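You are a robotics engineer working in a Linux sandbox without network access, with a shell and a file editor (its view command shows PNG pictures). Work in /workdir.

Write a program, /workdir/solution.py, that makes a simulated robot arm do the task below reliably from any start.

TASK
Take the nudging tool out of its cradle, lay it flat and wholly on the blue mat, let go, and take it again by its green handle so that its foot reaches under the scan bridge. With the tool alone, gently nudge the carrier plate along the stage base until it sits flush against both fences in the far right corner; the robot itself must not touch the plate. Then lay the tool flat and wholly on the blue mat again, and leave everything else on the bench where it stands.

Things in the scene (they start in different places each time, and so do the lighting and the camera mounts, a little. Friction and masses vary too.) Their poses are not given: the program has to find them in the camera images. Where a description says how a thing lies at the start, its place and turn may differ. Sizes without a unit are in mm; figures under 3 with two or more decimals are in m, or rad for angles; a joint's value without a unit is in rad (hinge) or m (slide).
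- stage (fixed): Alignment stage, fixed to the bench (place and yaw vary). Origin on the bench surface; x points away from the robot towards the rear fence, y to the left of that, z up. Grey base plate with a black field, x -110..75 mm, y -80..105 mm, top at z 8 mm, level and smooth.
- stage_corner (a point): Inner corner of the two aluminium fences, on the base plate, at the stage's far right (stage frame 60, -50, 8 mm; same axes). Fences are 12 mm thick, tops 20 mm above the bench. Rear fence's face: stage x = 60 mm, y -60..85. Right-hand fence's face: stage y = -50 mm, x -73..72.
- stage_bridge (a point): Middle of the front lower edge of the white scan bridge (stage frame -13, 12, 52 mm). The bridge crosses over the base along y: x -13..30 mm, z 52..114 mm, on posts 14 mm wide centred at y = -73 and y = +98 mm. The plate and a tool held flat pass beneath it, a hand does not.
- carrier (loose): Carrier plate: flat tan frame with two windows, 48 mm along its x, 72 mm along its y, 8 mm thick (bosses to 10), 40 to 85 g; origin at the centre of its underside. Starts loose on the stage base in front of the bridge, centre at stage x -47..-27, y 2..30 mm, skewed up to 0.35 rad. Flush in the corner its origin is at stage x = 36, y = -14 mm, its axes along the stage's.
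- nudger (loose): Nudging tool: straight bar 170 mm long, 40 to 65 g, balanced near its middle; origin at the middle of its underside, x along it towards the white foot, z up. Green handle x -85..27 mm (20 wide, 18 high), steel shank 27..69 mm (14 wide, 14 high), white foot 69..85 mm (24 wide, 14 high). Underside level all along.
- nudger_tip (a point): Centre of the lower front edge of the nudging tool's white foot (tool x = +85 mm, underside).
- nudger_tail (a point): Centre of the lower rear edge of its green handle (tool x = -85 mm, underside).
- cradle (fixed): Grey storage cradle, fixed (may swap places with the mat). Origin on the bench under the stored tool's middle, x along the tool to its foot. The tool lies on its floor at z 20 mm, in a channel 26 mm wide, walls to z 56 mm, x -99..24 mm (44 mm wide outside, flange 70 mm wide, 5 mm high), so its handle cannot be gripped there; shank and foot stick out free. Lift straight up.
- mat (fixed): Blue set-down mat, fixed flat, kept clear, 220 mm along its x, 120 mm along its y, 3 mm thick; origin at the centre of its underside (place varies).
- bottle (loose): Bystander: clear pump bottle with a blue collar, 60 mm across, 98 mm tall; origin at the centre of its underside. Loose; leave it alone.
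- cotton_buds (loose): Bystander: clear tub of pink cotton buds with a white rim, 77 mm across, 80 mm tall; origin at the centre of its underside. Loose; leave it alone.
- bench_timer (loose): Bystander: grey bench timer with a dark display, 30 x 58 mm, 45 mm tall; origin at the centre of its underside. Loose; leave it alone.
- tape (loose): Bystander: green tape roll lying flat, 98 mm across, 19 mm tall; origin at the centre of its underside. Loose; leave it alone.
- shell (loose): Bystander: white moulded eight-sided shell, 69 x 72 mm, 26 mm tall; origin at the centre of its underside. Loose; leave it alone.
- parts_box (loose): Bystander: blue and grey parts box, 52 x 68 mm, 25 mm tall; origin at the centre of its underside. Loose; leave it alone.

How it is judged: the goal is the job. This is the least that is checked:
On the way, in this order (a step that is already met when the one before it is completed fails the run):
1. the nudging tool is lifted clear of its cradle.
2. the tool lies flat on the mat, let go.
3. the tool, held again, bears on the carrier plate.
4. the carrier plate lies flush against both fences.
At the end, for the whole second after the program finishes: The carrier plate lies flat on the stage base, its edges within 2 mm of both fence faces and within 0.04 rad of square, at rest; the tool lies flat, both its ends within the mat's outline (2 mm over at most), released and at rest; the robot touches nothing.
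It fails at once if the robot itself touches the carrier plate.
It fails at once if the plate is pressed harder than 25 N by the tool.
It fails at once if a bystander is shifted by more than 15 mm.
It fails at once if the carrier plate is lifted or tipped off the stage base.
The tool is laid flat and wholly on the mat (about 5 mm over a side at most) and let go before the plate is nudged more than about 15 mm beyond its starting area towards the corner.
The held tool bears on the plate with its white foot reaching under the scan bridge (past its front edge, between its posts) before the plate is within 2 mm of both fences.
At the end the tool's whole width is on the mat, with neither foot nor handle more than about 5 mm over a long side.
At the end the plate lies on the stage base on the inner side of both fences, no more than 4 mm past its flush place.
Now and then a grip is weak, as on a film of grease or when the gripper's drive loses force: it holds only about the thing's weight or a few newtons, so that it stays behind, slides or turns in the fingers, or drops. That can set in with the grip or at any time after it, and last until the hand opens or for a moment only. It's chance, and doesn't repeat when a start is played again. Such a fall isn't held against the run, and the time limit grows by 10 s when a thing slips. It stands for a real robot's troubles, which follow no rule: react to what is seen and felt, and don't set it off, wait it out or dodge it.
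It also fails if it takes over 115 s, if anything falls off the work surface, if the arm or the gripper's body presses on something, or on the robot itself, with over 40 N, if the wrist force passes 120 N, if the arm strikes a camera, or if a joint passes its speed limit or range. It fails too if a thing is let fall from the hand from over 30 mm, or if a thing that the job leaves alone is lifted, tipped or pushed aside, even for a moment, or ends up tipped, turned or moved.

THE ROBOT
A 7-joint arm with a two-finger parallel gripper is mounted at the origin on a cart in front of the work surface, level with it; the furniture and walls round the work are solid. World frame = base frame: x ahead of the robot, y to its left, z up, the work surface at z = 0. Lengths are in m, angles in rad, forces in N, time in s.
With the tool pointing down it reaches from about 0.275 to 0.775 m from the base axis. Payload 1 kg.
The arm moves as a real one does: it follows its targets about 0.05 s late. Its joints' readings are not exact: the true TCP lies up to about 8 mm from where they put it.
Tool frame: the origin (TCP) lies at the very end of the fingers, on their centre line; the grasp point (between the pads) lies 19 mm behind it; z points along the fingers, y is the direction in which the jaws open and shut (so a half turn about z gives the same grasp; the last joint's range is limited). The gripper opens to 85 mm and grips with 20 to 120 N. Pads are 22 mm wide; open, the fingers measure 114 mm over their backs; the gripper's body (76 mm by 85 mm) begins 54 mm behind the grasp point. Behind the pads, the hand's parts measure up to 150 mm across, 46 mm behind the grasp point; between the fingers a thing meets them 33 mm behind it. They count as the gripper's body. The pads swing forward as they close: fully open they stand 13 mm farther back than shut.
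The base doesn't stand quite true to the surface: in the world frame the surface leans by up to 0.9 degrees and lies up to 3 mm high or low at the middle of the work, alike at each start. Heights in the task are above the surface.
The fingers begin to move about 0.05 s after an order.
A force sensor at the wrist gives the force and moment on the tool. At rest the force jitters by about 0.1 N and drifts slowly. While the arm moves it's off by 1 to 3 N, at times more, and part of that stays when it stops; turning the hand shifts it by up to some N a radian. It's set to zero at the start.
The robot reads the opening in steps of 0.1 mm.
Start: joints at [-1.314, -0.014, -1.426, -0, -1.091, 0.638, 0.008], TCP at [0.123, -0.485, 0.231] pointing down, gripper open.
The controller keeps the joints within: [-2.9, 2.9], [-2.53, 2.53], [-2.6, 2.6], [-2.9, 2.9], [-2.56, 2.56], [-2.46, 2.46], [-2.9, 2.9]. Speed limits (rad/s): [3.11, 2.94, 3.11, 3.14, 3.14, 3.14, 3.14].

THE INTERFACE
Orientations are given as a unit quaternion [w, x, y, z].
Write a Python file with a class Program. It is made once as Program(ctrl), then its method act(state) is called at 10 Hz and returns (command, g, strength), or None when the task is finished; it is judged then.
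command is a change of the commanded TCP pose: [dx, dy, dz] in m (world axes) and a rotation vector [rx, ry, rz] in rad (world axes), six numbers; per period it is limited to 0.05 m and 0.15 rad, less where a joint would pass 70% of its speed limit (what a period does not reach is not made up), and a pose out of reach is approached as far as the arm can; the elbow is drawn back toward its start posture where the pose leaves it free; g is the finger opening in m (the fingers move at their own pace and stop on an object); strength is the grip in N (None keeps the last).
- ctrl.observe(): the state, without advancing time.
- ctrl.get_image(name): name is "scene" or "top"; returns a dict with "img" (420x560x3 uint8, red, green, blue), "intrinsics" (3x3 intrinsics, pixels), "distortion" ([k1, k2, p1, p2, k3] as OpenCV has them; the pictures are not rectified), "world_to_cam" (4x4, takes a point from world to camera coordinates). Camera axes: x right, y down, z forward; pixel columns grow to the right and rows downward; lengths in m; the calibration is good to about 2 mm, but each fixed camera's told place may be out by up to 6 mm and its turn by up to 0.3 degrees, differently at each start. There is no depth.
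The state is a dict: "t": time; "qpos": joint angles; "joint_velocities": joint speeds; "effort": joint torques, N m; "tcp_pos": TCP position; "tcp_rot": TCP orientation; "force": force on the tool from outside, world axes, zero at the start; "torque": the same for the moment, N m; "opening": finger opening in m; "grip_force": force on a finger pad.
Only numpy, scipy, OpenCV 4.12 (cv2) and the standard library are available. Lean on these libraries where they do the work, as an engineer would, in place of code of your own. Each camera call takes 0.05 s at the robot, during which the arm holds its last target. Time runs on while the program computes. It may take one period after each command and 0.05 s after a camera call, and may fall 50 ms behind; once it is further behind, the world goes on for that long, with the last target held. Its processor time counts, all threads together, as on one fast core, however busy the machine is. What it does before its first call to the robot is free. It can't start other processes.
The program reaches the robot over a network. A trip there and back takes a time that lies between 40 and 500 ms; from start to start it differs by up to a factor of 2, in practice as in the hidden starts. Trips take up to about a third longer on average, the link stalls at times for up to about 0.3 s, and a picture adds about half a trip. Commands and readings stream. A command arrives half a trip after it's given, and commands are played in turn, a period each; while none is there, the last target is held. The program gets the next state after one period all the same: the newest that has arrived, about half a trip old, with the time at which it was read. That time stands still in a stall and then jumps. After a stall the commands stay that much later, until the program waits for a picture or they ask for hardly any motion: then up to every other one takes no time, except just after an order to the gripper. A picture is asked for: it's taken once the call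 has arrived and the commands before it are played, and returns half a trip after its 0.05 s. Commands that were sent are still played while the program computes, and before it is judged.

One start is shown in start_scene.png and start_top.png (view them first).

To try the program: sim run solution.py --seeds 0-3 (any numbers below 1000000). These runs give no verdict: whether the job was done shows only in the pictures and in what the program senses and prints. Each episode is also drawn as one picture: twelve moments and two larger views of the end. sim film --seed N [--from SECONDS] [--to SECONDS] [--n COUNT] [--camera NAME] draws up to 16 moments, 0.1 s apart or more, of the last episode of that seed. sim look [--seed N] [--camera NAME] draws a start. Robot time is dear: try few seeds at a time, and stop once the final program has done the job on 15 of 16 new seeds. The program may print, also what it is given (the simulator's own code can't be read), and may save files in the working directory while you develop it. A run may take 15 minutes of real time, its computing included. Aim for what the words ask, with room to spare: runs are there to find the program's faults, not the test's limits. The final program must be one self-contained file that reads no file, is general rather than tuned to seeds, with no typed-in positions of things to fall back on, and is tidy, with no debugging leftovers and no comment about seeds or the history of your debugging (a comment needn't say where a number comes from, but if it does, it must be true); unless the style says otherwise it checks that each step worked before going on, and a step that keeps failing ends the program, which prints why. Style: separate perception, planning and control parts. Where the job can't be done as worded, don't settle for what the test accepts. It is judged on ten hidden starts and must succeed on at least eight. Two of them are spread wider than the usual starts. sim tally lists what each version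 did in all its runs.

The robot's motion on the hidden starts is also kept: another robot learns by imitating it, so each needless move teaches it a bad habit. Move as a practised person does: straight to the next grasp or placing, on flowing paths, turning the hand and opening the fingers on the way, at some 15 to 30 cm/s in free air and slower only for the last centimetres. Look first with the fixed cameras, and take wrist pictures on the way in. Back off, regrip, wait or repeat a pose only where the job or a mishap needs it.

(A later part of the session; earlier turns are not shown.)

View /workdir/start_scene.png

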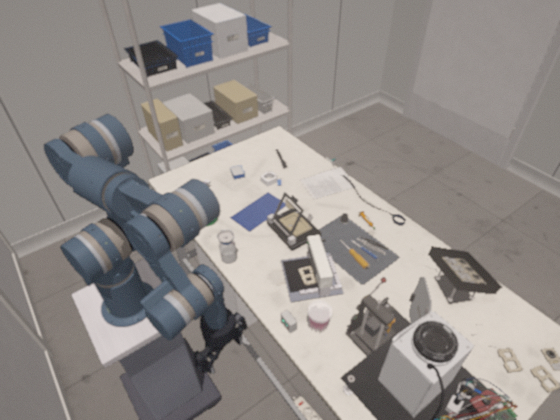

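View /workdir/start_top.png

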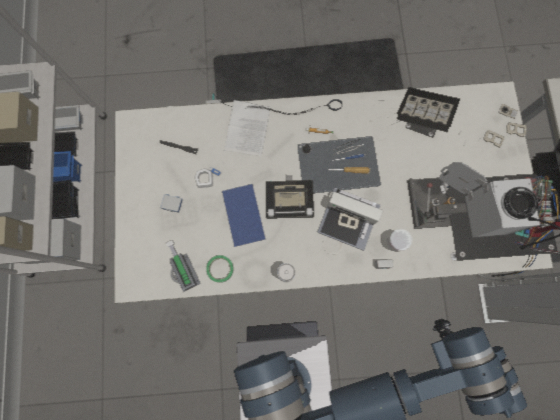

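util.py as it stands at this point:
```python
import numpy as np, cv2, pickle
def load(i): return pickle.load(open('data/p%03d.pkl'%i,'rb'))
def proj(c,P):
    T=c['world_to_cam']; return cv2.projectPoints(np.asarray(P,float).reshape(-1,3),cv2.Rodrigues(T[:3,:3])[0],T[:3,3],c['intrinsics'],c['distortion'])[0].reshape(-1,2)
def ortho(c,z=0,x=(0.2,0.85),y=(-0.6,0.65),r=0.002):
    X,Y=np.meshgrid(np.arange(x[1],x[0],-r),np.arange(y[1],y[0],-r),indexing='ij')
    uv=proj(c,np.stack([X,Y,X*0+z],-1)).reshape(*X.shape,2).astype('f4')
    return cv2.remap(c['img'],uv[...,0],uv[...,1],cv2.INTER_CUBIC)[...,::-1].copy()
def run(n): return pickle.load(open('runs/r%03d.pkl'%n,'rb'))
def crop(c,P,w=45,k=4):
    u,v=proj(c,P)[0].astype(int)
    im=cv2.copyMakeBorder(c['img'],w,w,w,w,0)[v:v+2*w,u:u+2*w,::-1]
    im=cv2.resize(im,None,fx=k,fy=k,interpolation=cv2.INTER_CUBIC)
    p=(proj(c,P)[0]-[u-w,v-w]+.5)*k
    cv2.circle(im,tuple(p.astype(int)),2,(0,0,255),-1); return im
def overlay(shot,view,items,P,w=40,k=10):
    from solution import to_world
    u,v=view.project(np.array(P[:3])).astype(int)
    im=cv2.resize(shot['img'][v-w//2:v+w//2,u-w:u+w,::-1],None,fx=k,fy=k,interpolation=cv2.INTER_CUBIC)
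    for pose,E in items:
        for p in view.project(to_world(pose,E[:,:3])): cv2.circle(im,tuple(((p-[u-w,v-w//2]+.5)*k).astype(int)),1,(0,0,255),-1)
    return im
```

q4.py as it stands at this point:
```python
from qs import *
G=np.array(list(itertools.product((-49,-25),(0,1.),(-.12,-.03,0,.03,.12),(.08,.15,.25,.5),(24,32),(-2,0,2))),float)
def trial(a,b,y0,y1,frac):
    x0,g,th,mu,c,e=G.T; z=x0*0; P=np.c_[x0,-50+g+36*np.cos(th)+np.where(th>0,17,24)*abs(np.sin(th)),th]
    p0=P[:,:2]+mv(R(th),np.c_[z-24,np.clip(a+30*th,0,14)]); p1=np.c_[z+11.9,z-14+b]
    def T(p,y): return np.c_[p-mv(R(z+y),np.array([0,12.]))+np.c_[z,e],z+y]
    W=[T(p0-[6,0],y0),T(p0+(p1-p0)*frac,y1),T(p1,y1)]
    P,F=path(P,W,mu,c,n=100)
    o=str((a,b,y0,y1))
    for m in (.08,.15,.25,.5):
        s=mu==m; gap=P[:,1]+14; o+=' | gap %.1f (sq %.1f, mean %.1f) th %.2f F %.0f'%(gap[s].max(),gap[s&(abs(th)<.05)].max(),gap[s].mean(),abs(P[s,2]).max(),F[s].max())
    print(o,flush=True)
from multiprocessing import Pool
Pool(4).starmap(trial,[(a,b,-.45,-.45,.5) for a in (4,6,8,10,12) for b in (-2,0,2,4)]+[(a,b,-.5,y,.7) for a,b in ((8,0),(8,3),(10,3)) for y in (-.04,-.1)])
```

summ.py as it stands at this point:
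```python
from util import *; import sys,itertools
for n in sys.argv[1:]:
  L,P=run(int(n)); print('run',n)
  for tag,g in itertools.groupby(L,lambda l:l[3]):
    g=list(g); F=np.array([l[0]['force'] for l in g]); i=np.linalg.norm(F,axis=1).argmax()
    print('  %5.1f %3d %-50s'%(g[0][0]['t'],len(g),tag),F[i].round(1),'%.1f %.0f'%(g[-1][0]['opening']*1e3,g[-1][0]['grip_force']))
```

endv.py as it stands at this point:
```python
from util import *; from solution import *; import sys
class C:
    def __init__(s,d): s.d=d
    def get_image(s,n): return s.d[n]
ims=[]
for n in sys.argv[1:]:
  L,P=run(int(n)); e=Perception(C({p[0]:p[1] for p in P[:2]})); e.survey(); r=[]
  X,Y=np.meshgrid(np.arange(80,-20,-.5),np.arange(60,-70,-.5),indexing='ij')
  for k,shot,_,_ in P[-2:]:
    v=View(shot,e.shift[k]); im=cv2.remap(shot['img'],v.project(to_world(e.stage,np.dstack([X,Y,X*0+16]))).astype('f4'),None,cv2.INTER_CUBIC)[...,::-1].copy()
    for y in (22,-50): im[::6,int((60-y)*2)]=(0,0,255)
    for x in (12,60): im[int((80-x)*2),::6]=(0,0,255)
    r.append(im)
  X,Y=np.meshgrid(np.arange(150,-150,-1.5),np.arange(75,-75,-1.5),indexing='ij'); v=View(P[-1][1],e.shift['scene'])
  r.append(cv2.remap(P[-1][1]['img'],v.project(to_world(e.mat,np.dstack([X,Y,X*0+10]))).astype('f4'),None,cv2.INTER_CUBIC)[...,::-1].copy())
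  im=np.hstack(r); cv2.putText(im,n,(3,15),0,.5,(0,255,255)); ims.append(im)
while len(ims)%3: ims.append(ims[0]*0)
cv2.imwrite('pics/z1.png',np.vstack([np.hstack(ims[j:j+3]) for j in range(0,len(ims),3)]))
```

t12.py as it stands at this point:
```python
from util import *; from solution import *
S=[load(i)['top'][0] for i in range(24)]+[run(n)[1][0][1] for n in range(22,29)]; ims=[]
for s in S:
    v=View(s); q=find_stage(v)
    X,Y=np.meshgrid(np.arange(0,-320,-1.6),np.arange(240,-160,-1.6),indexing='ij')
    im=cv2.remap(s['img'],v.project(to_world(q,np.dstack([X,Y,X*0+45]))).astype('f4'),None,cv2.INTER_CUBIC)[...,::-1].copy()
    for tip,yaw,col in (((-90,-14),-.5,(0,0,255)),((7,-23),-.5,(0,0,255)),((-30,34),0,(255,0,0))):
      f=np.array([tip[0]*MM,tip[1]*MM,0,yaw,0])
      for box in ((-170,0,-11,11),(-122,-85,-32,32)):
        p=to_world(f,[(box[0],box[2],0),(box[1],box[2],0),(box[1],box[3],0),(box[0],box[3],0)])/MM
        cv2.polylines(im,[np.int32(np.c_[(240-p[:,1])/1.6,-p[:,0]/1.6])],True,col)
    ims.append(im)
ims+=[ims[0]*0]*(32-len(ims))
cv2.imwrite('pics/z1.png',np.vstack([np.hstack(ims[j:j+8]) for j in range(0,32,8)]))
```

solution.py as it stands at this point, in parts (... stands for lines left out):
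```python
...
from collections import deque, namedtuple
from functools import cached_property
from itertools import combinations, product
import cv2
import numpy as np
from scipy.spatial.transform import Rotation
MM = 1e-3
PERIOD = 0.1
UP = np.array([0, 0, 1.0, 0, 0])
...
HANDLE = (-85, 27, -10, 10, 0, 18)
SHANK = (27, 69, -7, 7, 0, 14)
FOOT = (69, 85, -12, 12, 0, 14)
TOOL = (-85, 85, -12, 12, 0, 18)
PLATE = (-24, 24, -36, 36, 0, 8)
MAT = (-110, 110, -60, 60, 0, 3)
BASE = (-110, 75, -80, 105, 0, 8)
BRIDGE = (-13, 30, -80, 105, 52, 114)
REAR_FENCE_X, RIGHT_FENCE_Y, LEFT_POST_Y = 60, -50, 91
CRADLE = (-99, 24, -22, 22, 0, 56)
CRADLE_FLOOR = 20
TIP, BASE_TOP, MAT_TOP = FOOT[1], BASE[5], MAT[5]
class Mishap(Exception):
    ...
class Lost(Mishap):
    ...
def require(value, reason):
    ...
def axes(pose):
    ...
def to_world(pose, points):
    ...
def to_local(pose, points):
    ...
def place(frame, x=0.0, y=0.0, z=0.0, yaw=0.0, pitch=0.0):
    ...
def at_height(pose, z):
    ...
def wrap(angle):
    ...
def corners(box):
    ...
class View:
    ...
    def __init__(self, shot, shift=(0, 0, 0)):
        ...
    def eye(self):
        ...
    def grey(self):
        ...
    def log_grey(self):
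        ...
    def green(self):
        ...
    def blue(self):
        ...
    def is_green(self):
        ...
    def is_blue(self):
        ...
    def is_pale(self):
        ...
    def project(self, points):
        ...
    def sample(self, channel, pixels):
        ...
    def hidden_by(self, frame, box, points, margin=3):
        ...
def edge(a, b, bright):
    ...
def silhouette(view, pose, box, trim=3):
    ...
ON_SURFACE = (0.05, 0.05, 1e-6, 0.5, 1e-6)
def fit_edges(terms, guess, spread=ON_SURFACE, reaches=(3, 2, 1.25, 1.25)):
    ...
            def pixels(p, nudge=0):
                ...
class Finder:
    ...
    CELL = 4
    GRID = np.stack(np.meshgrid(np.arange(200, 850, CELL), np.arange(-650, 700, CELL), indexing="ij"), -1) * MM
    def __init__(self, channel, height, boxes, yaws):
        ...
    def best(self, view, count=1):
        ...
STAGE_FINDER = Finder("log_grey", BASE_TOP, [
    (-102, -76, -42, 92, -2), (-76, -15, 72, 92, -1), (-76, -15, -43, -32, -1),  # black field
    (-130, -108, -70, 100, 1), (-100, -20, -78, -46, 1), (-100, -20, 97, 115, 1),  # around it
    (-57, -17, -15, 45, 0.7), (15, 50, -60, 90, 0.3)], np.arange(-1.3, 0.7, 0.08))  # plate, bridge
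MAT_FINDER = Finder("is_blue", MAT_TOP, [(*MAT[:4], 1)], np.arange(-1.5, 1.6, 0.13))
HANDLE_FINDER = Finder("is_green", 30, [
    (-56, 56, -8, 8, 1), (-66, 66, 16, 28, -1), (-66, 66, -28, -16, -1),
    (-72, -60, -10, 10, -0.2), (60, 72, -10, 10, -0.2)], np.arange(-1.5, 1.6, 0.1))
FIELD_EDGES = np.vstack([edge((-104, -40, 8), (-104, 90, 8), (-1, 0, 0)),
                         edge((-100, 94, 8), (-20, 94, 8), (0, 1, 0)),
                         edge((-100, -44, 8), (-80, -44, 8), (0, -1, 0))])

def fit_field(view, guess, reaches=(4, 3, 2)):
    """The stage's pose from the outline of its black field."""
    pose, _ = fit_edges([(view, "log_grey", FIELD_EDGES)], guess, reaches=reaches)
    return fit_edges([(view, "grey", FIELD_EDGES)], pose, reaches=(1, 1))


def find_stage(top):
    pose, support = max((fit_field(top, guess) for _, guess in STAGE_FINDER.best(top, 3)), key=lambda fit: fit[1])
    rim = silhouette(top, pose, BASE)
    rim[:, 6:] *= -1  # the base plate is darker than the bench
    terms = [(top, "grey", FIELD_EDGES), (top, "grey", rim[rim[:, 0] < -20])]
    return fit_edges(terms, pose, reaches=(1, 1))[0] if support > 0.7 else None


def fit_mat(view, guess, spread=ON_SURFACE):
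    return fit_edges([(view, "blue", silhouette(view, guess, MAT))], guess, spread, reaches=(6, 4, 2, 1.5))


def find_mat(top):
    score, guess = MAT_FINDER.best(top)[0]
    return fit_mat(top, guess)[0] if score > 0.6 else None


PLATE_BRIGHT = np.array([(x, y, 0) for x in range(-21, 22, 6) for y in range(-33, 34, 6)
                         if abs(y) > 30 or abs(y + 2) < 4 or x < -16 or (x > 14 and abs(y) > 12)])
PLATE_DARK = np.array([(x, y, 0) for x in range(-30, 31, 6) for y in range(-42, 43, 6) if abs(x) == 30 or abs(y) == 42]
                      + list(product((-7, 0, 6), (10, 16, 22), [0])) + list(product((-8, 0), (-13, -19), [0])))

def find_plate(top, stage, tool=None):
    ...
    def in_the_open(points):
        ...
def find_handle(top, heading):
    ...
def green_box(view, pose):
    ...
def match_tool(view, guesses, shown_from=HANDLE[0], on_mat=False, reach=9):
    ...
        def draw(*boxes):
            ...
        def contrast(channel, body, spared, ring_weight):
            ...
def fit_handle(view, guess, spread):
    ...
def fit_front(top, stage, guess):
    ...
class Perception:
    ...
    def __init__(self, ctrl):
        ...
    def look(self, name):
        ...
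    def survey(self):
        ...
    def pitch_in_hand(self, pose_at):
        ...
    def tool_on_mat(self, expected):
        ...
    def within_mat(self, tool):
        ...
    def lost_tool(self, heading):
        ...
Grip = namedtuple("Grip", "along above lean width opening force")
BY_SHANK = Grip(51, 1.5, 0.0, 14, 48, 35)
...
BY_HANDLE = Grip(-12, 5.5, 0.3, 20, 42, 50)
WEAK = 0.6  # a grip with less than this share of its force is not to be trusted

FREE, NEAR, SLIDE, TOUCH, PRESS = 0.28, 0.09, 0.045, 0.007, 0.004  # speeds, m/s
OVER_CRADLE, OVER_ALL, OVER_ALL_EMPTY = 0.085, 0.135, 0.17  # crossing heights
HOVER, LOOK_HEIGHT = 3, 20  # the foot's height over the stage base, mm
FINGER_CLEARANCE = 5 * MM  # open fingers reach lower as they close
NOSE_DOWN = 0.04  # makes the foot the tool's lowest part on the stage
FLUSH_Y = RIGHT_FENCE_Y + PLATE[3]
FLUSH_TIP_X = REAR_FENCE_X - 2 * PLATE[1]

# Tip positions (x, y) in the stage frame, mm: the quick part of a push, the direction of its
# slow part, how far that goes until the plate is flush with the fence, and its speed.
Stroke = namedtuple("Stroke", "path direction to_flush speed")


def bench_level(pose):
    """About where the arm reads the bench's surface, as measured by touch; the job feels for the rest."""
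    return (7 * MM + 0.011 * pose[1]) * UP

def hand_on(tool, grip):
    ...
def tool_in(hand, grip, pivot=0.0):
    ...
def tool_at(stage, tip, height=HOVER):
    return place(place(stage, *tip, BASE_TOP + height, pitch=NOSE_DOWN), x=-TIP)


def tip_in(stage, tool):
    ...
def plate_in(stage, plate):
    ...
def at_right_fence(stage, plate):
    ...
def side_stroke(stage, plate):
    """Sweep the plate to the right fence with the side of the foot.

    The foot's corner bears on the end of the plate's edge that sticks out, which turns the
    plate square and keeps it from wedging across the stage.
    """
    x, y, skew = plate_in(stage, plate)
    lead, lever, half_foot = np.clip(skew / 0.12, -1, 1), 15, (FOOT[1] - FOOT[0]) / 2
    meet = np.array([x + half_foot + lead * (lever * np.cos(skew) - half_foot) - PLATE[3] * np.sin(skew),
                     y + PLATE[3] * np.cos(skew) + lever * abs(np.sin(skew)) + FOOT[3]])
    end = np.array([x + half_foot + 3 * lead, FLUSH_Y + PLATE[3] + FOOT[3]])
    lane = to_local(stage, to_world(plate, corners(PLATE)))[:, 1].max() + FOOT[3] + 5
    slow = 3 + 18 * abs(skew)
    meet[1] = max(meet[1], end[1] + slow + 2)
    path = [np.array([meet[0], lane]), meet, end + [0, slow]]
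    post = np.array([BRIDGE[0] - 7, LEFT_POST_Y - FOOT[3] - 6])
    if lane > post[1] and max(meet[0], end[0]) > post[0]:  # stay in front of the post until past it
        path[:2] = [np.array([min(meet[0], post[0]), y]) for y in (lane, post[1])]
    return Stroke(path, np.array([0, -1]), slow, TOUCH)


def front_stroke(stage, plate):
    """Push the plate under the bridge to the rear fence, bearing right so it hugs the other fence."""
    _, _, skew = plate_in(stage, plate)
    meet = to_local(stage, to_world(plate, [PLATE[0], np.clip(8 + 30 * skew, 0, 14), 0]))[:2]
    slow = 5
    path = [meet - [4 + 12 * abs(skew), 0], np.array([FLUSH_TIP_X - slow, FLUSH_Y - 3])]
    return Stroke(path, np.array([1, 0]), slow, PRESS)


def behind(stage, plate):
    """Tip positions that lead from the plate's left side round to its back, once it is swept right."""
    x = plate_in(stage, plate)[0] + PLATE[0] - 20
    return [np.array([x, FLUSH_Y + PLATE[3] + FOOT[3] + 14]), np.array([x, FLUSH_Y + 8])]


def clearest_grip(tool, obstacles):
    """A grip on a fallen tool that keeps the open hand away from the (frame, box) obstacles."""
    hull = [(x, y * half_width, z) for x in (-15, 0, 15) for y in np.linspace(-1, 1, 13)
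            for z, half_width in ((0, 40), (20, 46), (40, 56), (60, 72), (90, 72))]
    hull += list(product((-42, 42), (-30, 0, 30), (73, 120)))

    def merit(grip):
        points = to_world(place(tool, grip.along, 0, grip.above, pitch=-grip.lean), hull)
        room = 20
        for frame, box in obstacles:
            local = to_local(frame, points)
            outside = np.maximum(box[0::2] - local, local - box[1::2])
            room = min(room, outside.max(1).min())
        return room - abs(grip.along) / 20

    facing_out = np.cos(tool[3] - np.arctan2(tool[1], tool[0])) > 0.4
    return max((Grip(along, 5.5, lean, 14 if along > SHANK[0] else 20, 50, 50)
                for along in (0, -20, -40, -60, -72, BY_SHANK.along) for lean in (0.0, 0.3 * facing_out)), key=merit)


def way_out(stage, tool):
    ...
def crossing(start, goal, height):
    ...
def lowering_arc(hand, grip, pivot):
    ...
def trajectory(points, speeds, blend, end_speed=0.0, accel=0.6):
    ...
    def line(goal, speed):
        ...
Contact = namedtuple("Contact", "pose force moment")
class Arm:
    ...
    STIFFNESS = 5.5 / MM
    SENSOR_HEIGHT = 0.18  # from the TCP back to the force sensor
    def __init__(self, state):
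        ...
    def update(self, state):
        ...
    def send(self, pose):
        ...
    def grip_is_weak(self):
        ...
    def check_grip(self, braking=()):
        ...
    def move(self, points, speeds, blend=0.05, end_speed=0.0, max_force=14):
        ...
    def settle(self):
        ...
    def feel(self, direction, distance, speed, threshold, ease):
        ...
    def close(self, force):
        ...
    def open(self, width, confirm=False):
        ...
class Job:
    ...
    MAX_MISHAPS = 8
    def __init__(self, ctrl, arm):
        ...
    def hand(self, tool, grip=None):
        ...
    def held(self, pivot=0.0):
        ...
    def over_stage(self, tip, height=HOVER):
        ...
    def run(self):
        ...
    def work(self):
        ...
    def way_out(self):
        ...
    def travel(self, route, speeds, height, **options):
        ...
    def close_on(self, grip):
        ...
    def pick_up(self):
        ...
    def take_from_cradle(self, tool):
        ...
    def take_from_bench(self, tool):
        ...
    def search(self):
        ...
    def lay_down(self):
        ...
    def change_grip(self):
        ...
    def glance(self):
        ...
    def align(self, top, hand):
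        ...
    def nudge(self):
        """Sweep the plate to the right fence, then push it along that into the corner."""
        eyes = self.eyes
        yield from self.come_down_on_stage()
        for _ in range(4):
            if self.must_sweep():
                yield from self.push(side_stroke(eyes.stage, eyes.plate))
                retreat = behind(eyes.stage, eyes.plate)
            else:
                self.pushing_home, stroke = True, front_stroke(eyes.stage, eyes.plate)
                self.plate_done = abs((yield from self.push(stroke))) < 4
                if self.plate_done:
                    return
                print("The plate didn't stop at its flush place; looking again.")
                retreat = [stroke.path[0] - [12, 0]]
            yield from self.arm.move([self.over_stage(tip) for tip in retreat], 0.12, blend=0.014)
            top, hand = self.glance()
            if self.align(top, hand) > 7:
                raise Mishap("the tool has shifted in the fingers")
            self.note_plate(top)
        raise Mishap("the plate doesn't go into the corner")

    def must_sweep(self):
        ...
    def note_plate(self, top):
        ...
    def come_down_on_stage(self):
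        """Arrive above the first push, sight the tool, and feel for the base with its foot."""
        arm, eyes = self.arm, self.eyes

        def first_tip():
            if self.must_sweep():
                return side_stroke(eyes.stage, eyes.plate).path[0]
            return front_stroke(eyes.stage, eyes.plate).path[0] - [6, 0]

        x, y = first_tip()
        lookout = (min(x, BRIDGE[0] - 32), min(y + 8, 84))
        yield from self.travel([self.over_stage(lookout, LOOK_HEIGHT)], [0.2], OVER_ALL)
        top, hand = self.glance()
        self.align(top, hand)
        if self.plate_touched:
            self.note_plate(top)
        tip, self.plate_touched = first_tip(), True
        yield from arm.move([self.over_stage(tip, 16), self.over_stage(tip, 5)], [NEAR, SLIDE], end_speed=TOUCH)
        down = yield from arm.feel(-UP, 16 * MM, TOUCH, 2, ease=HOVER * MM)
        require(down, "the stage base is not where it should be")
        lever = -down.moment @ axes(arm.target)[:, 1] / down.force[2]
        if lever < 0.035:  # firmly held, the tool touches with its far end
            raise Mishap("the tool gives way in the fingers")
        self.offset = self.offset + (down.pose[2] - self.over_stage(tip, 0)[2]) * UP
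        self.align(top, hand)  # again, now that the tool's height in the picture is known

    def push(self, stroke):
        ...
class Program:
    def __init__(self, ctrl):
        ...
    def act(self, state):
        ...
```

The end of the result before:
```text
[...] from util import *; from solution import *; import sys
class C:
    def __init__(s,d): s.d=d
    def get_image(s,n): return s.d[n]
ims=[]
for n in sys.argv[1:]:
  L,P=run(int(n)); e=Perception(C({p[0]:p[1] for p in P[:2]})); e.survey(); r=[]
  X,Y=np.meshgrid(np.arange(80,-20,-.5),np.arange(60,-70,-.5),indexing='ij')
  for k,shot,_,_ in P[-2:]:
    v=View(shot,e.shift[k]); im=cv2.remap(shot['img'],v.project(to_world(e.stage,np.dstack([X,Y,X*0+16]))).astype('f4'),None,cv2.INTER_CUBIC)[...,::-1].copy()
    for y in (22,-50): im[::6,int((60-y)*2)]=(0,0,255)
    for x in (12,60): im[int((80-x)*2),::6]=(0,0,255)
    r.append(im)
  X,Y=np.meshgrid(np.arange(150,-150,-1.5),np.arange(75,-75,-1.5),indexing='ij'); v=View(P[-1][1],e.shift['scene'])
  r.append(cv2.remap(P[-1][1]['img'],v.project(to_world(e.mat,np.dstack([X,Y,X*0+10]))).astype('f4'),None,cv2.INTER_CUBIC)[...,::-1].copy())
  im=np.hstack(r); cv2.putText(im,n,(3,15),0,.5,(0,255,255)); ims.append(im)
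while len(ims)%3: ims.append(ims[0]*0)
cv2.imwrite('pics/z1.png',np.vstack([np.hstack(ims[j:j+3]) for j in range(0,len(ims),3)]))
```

```bash
cd /workdir && cp solution.py old_solution_v1.txt && cat > t13.py <<'E'
from util import *; from solution import *; import time
np.set_printoptions(suppress=True,linewidth=220,precision=2)
S=[load(i)['top'][0] for i in range(24)]+[run(n)[1][0][1] for n in range(22,30)]
for i,s in enumerate(S):
    top=View(s); o=''
    for sc,g in STAGE_FINDER.best(top,4):
        p,su=fit_field(top,g)
        rim = silhouette(top, p, BASE); rim[:, 6:] *= -1
        q,s2=fit_edges([(top, "grey", FIELD_EDGES), (top, "grey", rim[rim[:, 0] < -20])], p, reaches=(1, 1))
        pl=find_plate(top,q) if su>.5 else None
        o+=' | %4.0f %.2f %.2f %s y%5.2f'%(sc,su,s2,'P' if pl is not None else '-',q[3])
    print(i,o)
E
python3 t13.py
```

```text
0  |  439 1.00 1.00 P y-0.50 |  341 0.91 0.38 - y-1.60 |  272 0.31 0.31 - y 0.12 |  231 0.41 0.23 - y 0.54
1  |  426 1.00 1.00 P y-0.27 |  342 0.86 0.32 - y-1.60 |  269 0.41 0.27 - y-1.33 |  228 0.31 0.24 - y 0.48
2  |  457 1.00 0.98 P y-0.48 |  344 0.90 0.36 - y-1.59 |  274 0.37 0.25 - y-1.21 |  265 0.47 0.39 - y-0.03
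3  |  343 0.76 0.34 - y-1.59 |  300 1.00 0.99 P y-0.35 |  236 0.37 0.23 - y 0.55 |  206 0.36 0.21 - y-1.56
4  |  359 0.91 0.43 - y-1.60 |  338 1.00 0.99 P y-0.43 |  238 0.40 0.22 - y 0.38 |  227 0.35 0.21 - y-1.54
5  |  417 1.00 1.00 P y-0.49 |  376 0.91 0.36 - y-1.58 |  255 0.32 0.31 - y 0.48 |  251 0.27 0.21 - y-1.31
6  |  255 1.00 0.98 P y-0.40 |  209 0.91 0.36 - y-1.60 |  157 0.26 0.17 - y-1.35 |  152 0.38 0.26 - y 0.35
7  |  382 0.29 0.31 - y-1.36 |  371 1.00 1.00 P y-0.44 |  241 0.63 0.50 P y 0.99 |  239 0.41 0.25 - y 0.36
8  |  364 0.78 0.33 - y-1.59 |  359 1.00 0.98 P y-0.30 |  236 0.42 0.29 - y 0.50 |  228 0.51 0.32 P y-1.67
9  |  388 1.00 1.00 P y-0.46 |  365 0.91 0.39 - y-1.61 |  248 0.36 0.27 - y 0.57 |  234 0.79 0.56 - y 1.08
10  |  300 1.00 1.00 P y-0.46 |  216 0.91 0.39 - y-1.61 |  185 0.33 0.22 - y-1.31 |  169 0.79 0.53 P y 1.07
11  |  454 1.00 0.90 P y-0.50 |  354 0.91 0.34 - y-1.60 |  262 0.44 0.29 - y 0.47 |  249 0.40 0.31 - y-1.06
12  |  365 0.91 0.38 - y-1.61 |  354 1.00 0.99 P y-0.44 |  247 0.36 0.29 - y 0.49 |  227 0.74 0.47 P y 1.04
13  |  249 1.00 1.00 P y-0.44 |  217 0.87 0.41 - y-1.63 |  157 0.29 0.21 - y 0.41 |  155 0.76 0.52 - y 1.10
14  |  388 1.00 0.99 P y-0.28 |  331 0.87 0.38 - y-1.59 |  235 0.35 0.21 - y-1.06 |  232 0.35 0.24 - y 0.56
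15  |  207 0.96 0.99 P y-0.49 |  206 0.47 0.33 - y-1.36 |  157 0.71 0.35 - y-0.04 |  150 0.91 0.41 - y 0.05
16  |  367 0.42 0.30 - y-1.33 |  351 1.00 0.99 P y-0.41 |  253 0.71 0.36 - y-0.05 |  233 0.31 0.25 - y-1.47
17  |  279 1.00 0.99 P y-0.41 |  214 0.91 0.38 - y-1.58 |  175 0.27 0.20 - y-1.43 |  163 0.26 0.29 - y 0.51
18  |  427 1.00 1.00 P y-0.48 |  346 0.91 0.39 - y-1.60 |  243 0.64 0.47 - y 1.00 |  242 0.44 0.29 - y-1.14
19  |  331 0.91 0.37 - y-1.60 |  245 0.97 0.82 P y-0.37 |  232 0.50 0.26 - y-0.50 |  174 0.35 0.22 - y-1.34
20  |  351 1.00 1.00 P y-0.48 |  241 0.91 0.41 - y-1.62 |  213 0.78 0.59 - y 1.07 |  198 0.35 0.33 - y-0.98
21  |  306 1.00 0.99 P y-0.48 |  209 0.73 0.52 - y 1.08 |  208 0.91 0.37 - y-1.61 |  197 0.91 0.38 - y-0.00
22  |  455 1.00 0.91 P y-0.47 |  345 0.41 0.31 - y-1.37 |  275 0.44 0.34 - y 0.27 |  234 0.38 0.25 - y 0.54
23  |  359 0.90 0.36 - y-1.61 |  354 1.00 1.00 P y-0.42 |  247 0.69 0.34 - y-0.07 |  217 0.24 0.19 - y-1.19
24  |  307 0.91 0.37 - y-1.61 |  245 1.00 0.99 P y-0.38 |  210 0.91 0.27 - y 0.01 |  201 0.45 0.28 - y 0.31
25  |  245 1.00 0.89 P y-0.25 |  205 0.91 0.37 - y-1.60 |  175 0.60 0.34 - y-1.48 |  148 0.26 0.20 - y 0.38
26  |  276 1.00 1.00 P y-0.32 |  243 0.68 0.33 - y-1.60 |  174 0.27 0.20 - y 0.45 |  172 0.46 0.35 - y-1.66
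27  |  424 1.00 0.99 P y-0.42 |  360 0.74 0.38 - y-1.58 |  255 0.33 0.22 - y-1.41 |  253 0.50 0.36 - y 0.88
28  |  359 0.91 0.37 - y-1.60 |  357 1.00 0.99 P y-0.49 |  252 0.40 0.23 - y 0.53 |  230 0.54 0.38 - y-0.23
29  |  377 1.00 1.00 P y-0.43 |  349 0.91 0.38 - y-1.58 |  238 0.33 0.22 - y 0.56 |  233 0.29 0.20 - y-1.34
30  |  378 1.00 0.89 P y-0.35 |  251 0.91 0.39 - y-1.60 |  231 0.36 0.35 - y-1.67 |  229 0.31 0.27 - y 0.68
31  |  365 0.91 0.38 - y-1.61 |  262 0.85 0.97 P y-0.39 |  255 0.45 0.24 - y 0.51 |  214 0.40 0.29 - y-1.64
```

```bash
cd /workdir && python3 - <<'E'
s=open('solution.py').read()
def rep(a,b):
    global s
    assert s.count(a)==1,a
    s=s.replace(a,b)
rep(s[s.index('def find_stage(top):'):s.index('def fit_mat(')],'''def find_stage(top):
    """Other dark things resemble the black field; only the stage has the base plate's rim round it."""
    best, most = None, 0.65
    for _, guess in STAGE_FINDER.best(top, 6):
        pose, _ = fit_field(top, guess)
        rim = silhouette(top, pose, BASE)
        rim[:, 6:] *= -1  # the base plate is darker than the bench
        terms = [(top, "grey", FIELD_EDGES), (top, "grey", rim[rim[:, 0] < -20])]
        pose, support = fit_edges(terms, pose, reaches=(1, 1))
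        if support > most:
            best, most = pose, support
        if most > 0.85:
            break
    return best


''')
rep('''FLUSH_Y = RIGHT_FENCE_Y + PLATE[3]
FLUSH_TIP_X = REAR_FENCE_X - 2 * PLATE[1]

# Tip positions (x, y) in the stage frame, mm: the quick part of a push, the direction of its
# slow part, how far that goes until the plate is flush with the fence, and its speed.
''','''SLANT = -0.55  # the tool's yaw behind the plate, which keeps its tail off the things at the stage's right
FLUSH_X, FLUSH_Y = REAR_FENCE_X - PLATE[1], RIGHT_FENCE_Y + PLATE[3]

# Tip poses (x, y in mm, yaw) in the stage frame: the quick part of a push, the direction of its
# slow part, how far that goes until the plate is flush with the fence, and its speed.
''')
rep('''    return place(place(stage, *tip, BASE_TOP + height, pitch=NOSE_DOWN), x=-TIP)
''','''    x, y, yaw = tip
    return place(place(stage, x, y, BASE_TOP + height, yaw, NOSE_DOWN), x=-TIP)


def corner_at(x, y):
    """The tip pose of the slanted tool that has its foot's left corner at (x, y)."""
    return np.array([x + FOOT[3] * np.sin(SLANT), y - FOOT[3] * np.cos(SLANT), SLANT])
''')
rep('''    path = [np.array([meet[0], lane]), meet, end + [0, slow]]
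''','''    path = [(meet[0], lane), meet, end + [0, slow]]
''')
rep('''        path[:2] = [np.array([min(meet[0], post[0]), y]) for y in (lane, post[1])]
    return Stroke(path, np.array([0, -1]), slow, TOUCH)
''','''        path[:2] = [(min(meet[0], post[0]), y) for y in (lane, post[1])]
    return Stroke([np.r_[point, 0] for point in path], np.array([0, -1]), slow, TOUCH)
''')
rep(s[s.index('def front_stroke('):s.index('def clearest_grip(')],'''def front_stroke(stage, plate):
    """Push the plate to the rear fence with the foot's corner, bearing right so it hugs the other fence."""
    _, _, skew = plate_in(stage, plate)
    x, y, _ = to_local(stage, to_world(plate, [PLATE[0], np.clip(10 + 30 * skew, 0, 14), 0]))
    slow = 5
    path = [corner_at(x - 4 - 12 * abs(skew), y), corner_at(FLUSH_X + PLATE[0] - slow, FLUSH_Y)]
    return Stroke(path, np.array([1, 0]), slow, PRESS)


def behind(stage, plate):
    """Tip poses that lead from the plate's left side round to its back, once it is swept right."""
    back = plate_in(stage, plate)[0] + PLATE[0]
    return [np.array([back - 20, FLUSH_Y + PLATE[3] + FOOT[3] + 14, 0]), corner_at(back - 16, FLUSH_Y + 12)]


''')
rep("stroke.path[0] - [12, 0]]","stroke.path[0] - [12, 0, 0]]")
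rep("path[0] - [6, 0]","path[0] - [6, 0, 0]")
rep('''        x, y = first_tip()
        lookout = (min(x, BRIDGE[0] - 32), min(y + 8, 84))
''','''        x, y, yaw = first_tip()
        lookout = (min(x, BRIDGE[0] - 32), min(y + 8, 84), yaw)
''')
rep("for tip in retreat], 0.12, blend=0.014)","for tip in retreat], 0.15, blend=0.014)")
open('solution.py','w').write(s)
E
cat > t12.py <<'E'
from util import *; from solution import *
S=[load(i)['top'][0] for i in range(24)]+[run(n)[1][0][1] for n in range(22,30)]; ims=[]
for s in S:
    v=View(s); q=find_stage(v); pl=find_plate(v,q)
    X,Y=np.meshgrid(np.arange(0,-320,-1.6),np.arange(240,-160,-1.6),indexing='ij')
    im=cv2.remap(s['img'],v.project(to_world(q,np.dstack([X,Y,X*0+45]))).astype('f4'),None,cv2.INTER_CUBIC)[...,::-1].copy()
    b=behind(q,pl); fs=front_stroke(q,pl)
    for tip,col in ((b[1],(0,0,255)),(fs.path[-1],(0,0,255)),(b[0],(255,0,0))):
      f=np.array([tip[0]*MM,tip[1]*MM,0,tip[2],0])
      for box in ((-170,0,-11,11),(-122,-85,-32,32)):
        p=to_world(f,[(box[0],box[2],0),(box[1],box[2],0),(box[1],box[3],0),(box[0],box[3],0)])/MM
        cv2.polylines(im,[np.int32(np.c_[(240-p[:,1])/1.6,-p[:,0]/1.6])],True,col)
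    ims.append(im)
cv2.imwrite('pics/z1.png',np.vstack([np.hstack(ims[j:j+8]) for j in range(0,32,8)]))
E
python3 t12.py; sed -i 's/Pool(4).starmap.*/Pool(4).starmap(trial,[(a,b,-.55,-.55,.5) for a in (8,10,12) for b in (-3,0,3)])/' q4.py; python3 q4.py
```

View /workdir/pics/z1.png

```text
(8, 0, -0.55, -0.55) | gap 1.3 (sq 0.6, mean 0.2) th 0.00 F 2 | gap 0.5 (sq 0.4, mean 0.1) th 0.00 F 2 | gap 0.1 (sq 0.1, mean 0.0) th 0.00 F 2 | gap -0.0 (sq -0.0, mean -0.0) th 0.00 F 1
(8, 3, -0.55, -0.55) | gap 1.6 (sq 1.3, mean 0.5) th 0.00 F 2 | gap 0.8 (sq 0.3, mean 0.0) th 0.00 F 3 | gap 0.0 (sq 0.0, mean 0.0) th 0.00 F 1 | gap -0.0 (sq -0.0, mean -0.0) th 0.00 F 1
(10, -3, -0.55, -0.55) | gap 1.7 (sq 1.7, mean 0.5) th 0.00 F 3 | gap 1.5 (sq 1.5, mean 0.4) th 0.00 F 3 | gap 0.8 (sq 0.8, mean 0.2) th 0.00 F 4 | gap 0.0 (sq 0.0, mean -0.0) th 0.00 F 2
(8, -3, -0.55, -0.55) | gap 3.2 (sq 2.1, mean 0.6) th 0.00 F 3 | gap 1.9 (sq 1.8, mean 0.5) th 0.00 F 3 | gap 1.3 (sq 1.1, mean 0.3) th 0.00 F 4 | gap 0.0 (sq 0.0, mean -0.0) th 0.00 F 1
(10, 3, -0.55, -0.55) | gap 1.8 (sq 1.5, mean 0.7) th 0.00 F 2 | gap 1.0 (sq 0.6, mean 0.1) th 0.00 F 3 | gap 0.0 (sq 0.0, mean 0.0) th 0.00 F 1 | gap -0.0 (sq -0.0, mean -0.0) th 0.00 F 2
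(10, 0, -0.55, -0.55) | gap 1.2 (sq 0.8, mean 0.3) th 0.00 F 2 | gap 0.3 (sq 0.3, mean 0.1) th 0.00 F 2 | gap 0.1 (sq 0.1, mean 0.0) th 0.00 F 2 | gap -0.0 (sq -0.0, mean -0.0) th 0.00 F 2
(12, 0, -0.55, -0.55) | gap 1.4 (sq 1.0, mean 0.3) th 0.00 F 2 | gap 0.4 (sq 0.2, mean 0.1) th 0.00 F 2 | gap 0.1 (sq 0.1, mean 0.0) th 0.00 F 2 | gap -0.0 (sq -0.0, mean -0.0) th 0.00 F 2
(12, -3, -0.55, -0.55) | gap 1.4 (sq 1.4, mean 0.4) th 0.00 F 3 | gap 1.2 (sq 1.2, mean 0.3) th 0.00 F 3 | gap 0.7 (sq 0.7, mean 0.2) th 0.00 F 4 | gap 0.0 (sq 0.0, mean -0.0) th 0.00 F 2
(12, 3, -0.55, -0.55) | gap 2.0 (sq 1.7, mean 0.8) th 0.00 F 2 | gap 1.3 (sq 0.9, mean 0.2) th 0.00 F 3 | gap 0.0 (sq 0.0, mean 0.0) th 0.00 F 1 | gap -0.0 (sq -0.0, mean -0.0) th 0.00 F 2
```

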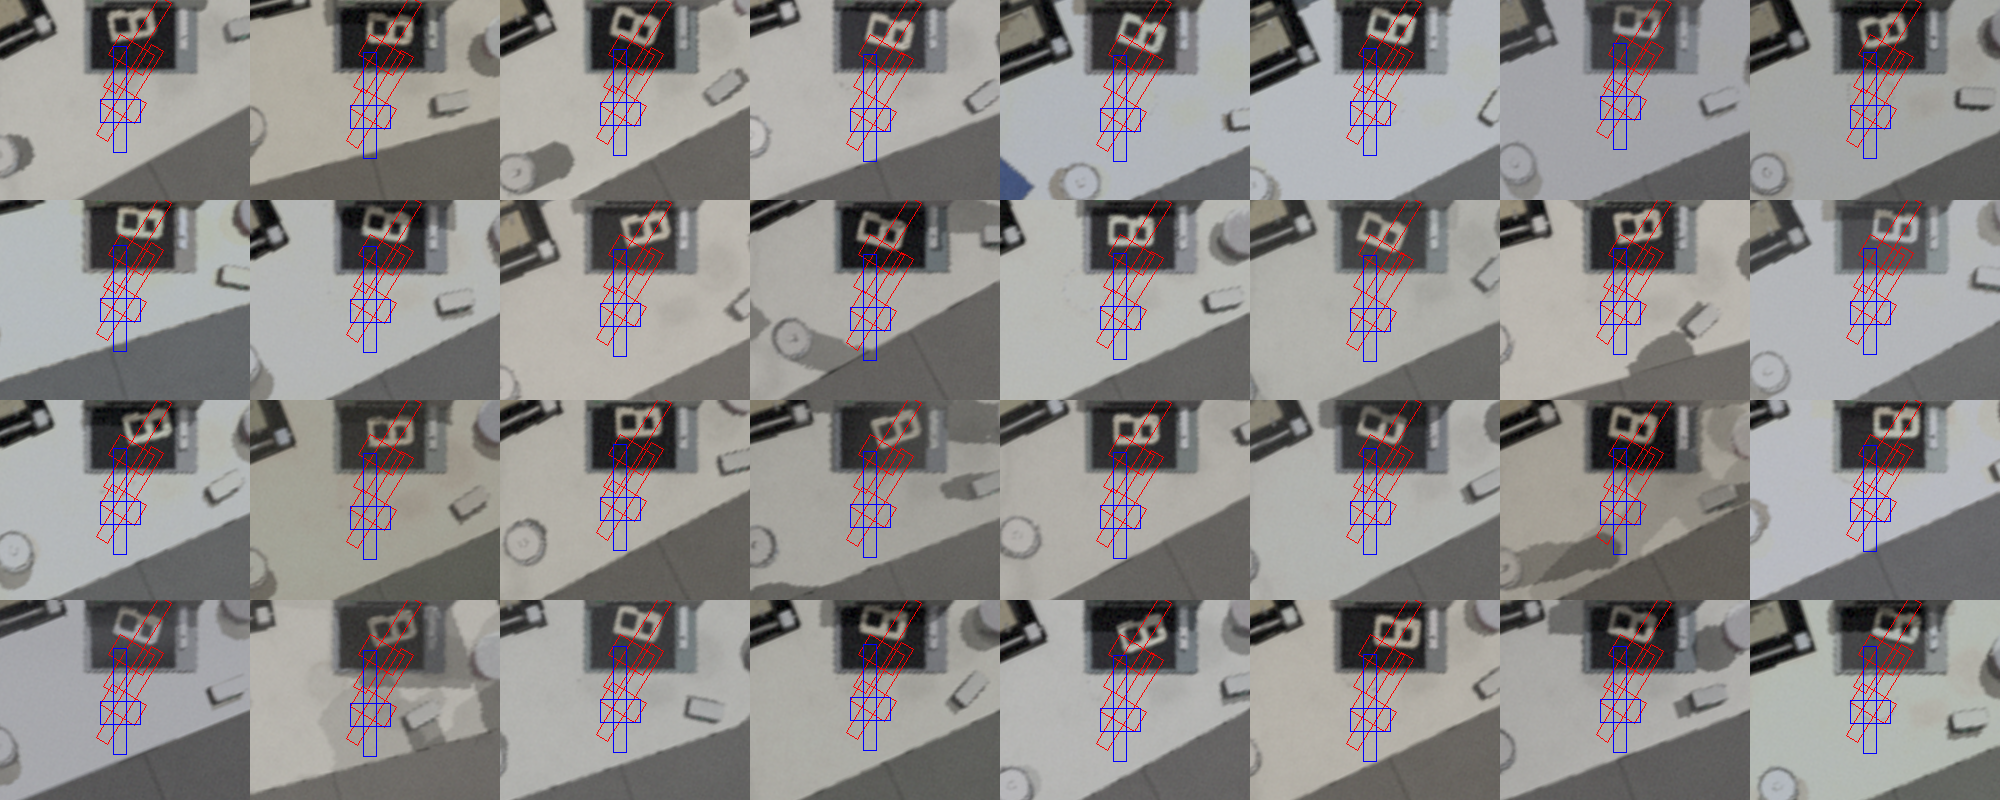

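```bash
cd /workdir && cat solution.py devtail.py > dev.py; sim run dev.py --seeds 25 | cut -c1-200; sim run dev.py --seeds 31 | cut -c1-200; python3 summ.py 30; python3 endv.py 30 31
```

```text
seed 25: ran (33.07 s, 0.28 s of it while the program computed)
  peaks (forces smoothed over 0.04 s; joint_speed as a share of its limit): {'wrist_N': 22.17, 'joint_speed': 0.32}
  printed:
        pitch_in_hand 0.033
        feel (array([-1.78, -0.01,  9.14]), 0.003)
        lay_down (array([0. , 0. , 1.3]), 11.1)
        tool_on_mat (array([-2.18, -6.99]), -0.0)
        feel (array([-0.75,  0.29,  2.38]), 0.118)
        come_down_on_stage (array([-1.2 ,  5.88,  1.39]), array([ 0.4 , -4.01]), array([-36.45,   7.77,   0.27]))
        feel (array([ 1.27,  2.92, -2.59]), 0.103)
        push -2.1
        note_plate (array([-36.08, -14.71,  -0.  ]), array([ 2.48, 10.69,  1.44]))
        feel (array([-2.84,  0.77,  0.41]), -0.082)
        push 0.6
        feel (array([-2.05, -0.48,  9.77]), -0.013)
        lay_down (array([0. , 0. , 1.3]), 30.1)
        tool_on_mat (array([ 4.77, -6.57]), -0.0)
    Done: the plate is flush against both fences and the tool lies on the mat.
        saved 30
seed 25 drawn, picture: /workdir/pics/film_56_25.png
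1 run
seed 31: ran (49.4 s, 0.3 s of it while the program computed)
  peaks (forces smoothed over 0.04 s; joint_speed as a share of its limit): {'wrist_N': 24.96, 'joint_speed': 0.29}
  printed:
        pitch_in_hand 0.044
        feel (array([-0.49, -1.39,  7.83]), -0.033)
        lay_down (array([0.  , 0.  , 0.12]), 10.6)
        tool_on_mat (array([0., 0.]), -0.0)
        feel (array([-0.6 ,  0.26,  2.42]), 0.087)
        come_down_on_stage (array([ 3.29, -4.9 ,  0.72]), array([-3.65,  1.56]), array([-31.01,   2.97,  -0.23]))
        feel (array([ 0.97,  2.32, -3.78]), 0.107)
        push -0.5
    Mishap 1 at 22.2 s: the tool doesn't sit in the hand as it should.
        pitch_in_hand -0.059
        feel (array([-1.91, -0.96,  5.79]), 0.087)
        lay_down (array([0.  , 0.  , 0.12]), 28.1)
        tool_on_mat (array([0., 0.]), -0.0)
        note_plate (array([-31.07, -12.69,  -0.02]), array([ 1.67, -5.01,  0.07]))
        feel (array([-0.2 ,  0.45,  2.66]), 0.082)
        come_down_on_stage (array([ 1.71, -4.82,  0.24]), array([-3.65,  1.56]), array([-31.07, -12.69,  -0.02]))
        feel (array([-2.85,  1.66,  0.68]), 0.022)
        push -1.3
        feel (array([-3.54, -1.21, 11.73]), -0.009)
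        lay_down (array([0.  , 0.  , 0.12]), 46.2)
        tool_on_mat (array([0., 0.]), 0.05)
    Done: the plate is flush against both fences and the tool lies on the mat.
        saved 31
seed 31 drawn, picture: /workdir/pics/film_57_31.png
1 run
run 30
    0.0  50 pick_up/take_from_cradle/travel/move               [ 2.4  3.1 -0.9] 48.0 0
    5.8   7 pick_up/take_from_cradle/close_on/close            [-7.5 12.2  4.4] 12.9 37
    6.5   7 pick_up/take_from_cradle/move                      [-7.3 10.2  4. ] 12.9 35
    7.2  22 g/lay_down/travel/move                             [-0.8  3.5  0.5] 12.9 35
    9.7  12 g/lay_down/g/feel                                  [-1.6 -0.2  8.5] 12.9 36
   10.9   2 g/lay_down/open                                    [-4.5 -0.7 19.4] 12.9 37
   11.1   9 change_grip/move                                   [-5.  -0.8 21.6] 42.0 0
   12.0   6 change_grip/close_on/close                         [0.8 1.  1.6] 18.5 52
   12.9  28 nudge/g/come_down_on_stage/travel/move             [ 1.2 -2.3  1.3] 18.5 52
   15.7   5 nudge/g/come_down_on_stage/move                    [ 0.4 -0.5 -1.7] 18.5 52
   16.5  12 nudge/g/come_down_on_stage/g/feel                  [-0.5  0.1  2.1] 18.5 52
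   17.7   7 nudge/g/push/move                                  [-0.5  0.1  4.4] 18.5 52
   18.4  18 nudge/g/push/g/feel                                [1.4 3.1 0. ] 18.5 52
   20.2  16 nudge/move                                         [ 2.5  6.1 -0.1] 18.5 52
   21.8  20 nudge/g/push/move                                  [ 0.2 -0.2 -1. ] 18.5 52
   24.1  16 nudge/g/push/g/feel                                [-3.1  0.9  0.2] 18.5 52
   25.7  34 g/lay_down/travel/move                             [-5.2  1.8  0.4] 18.5 52
   29.1   8 g/lay_down/g/feel                                  [-2.1 -0.6  9.9] 18.5 53
   29.9   2 g/lay_down/open                                    [-4.8 -1.1 19.2] 18.5 54
   30.1   7 move                                               [-4.1 -0.9 18.9] 42.0 0
   30.8   1                                                    [ 0.7 -0.3  1. ] 42.0 0
```

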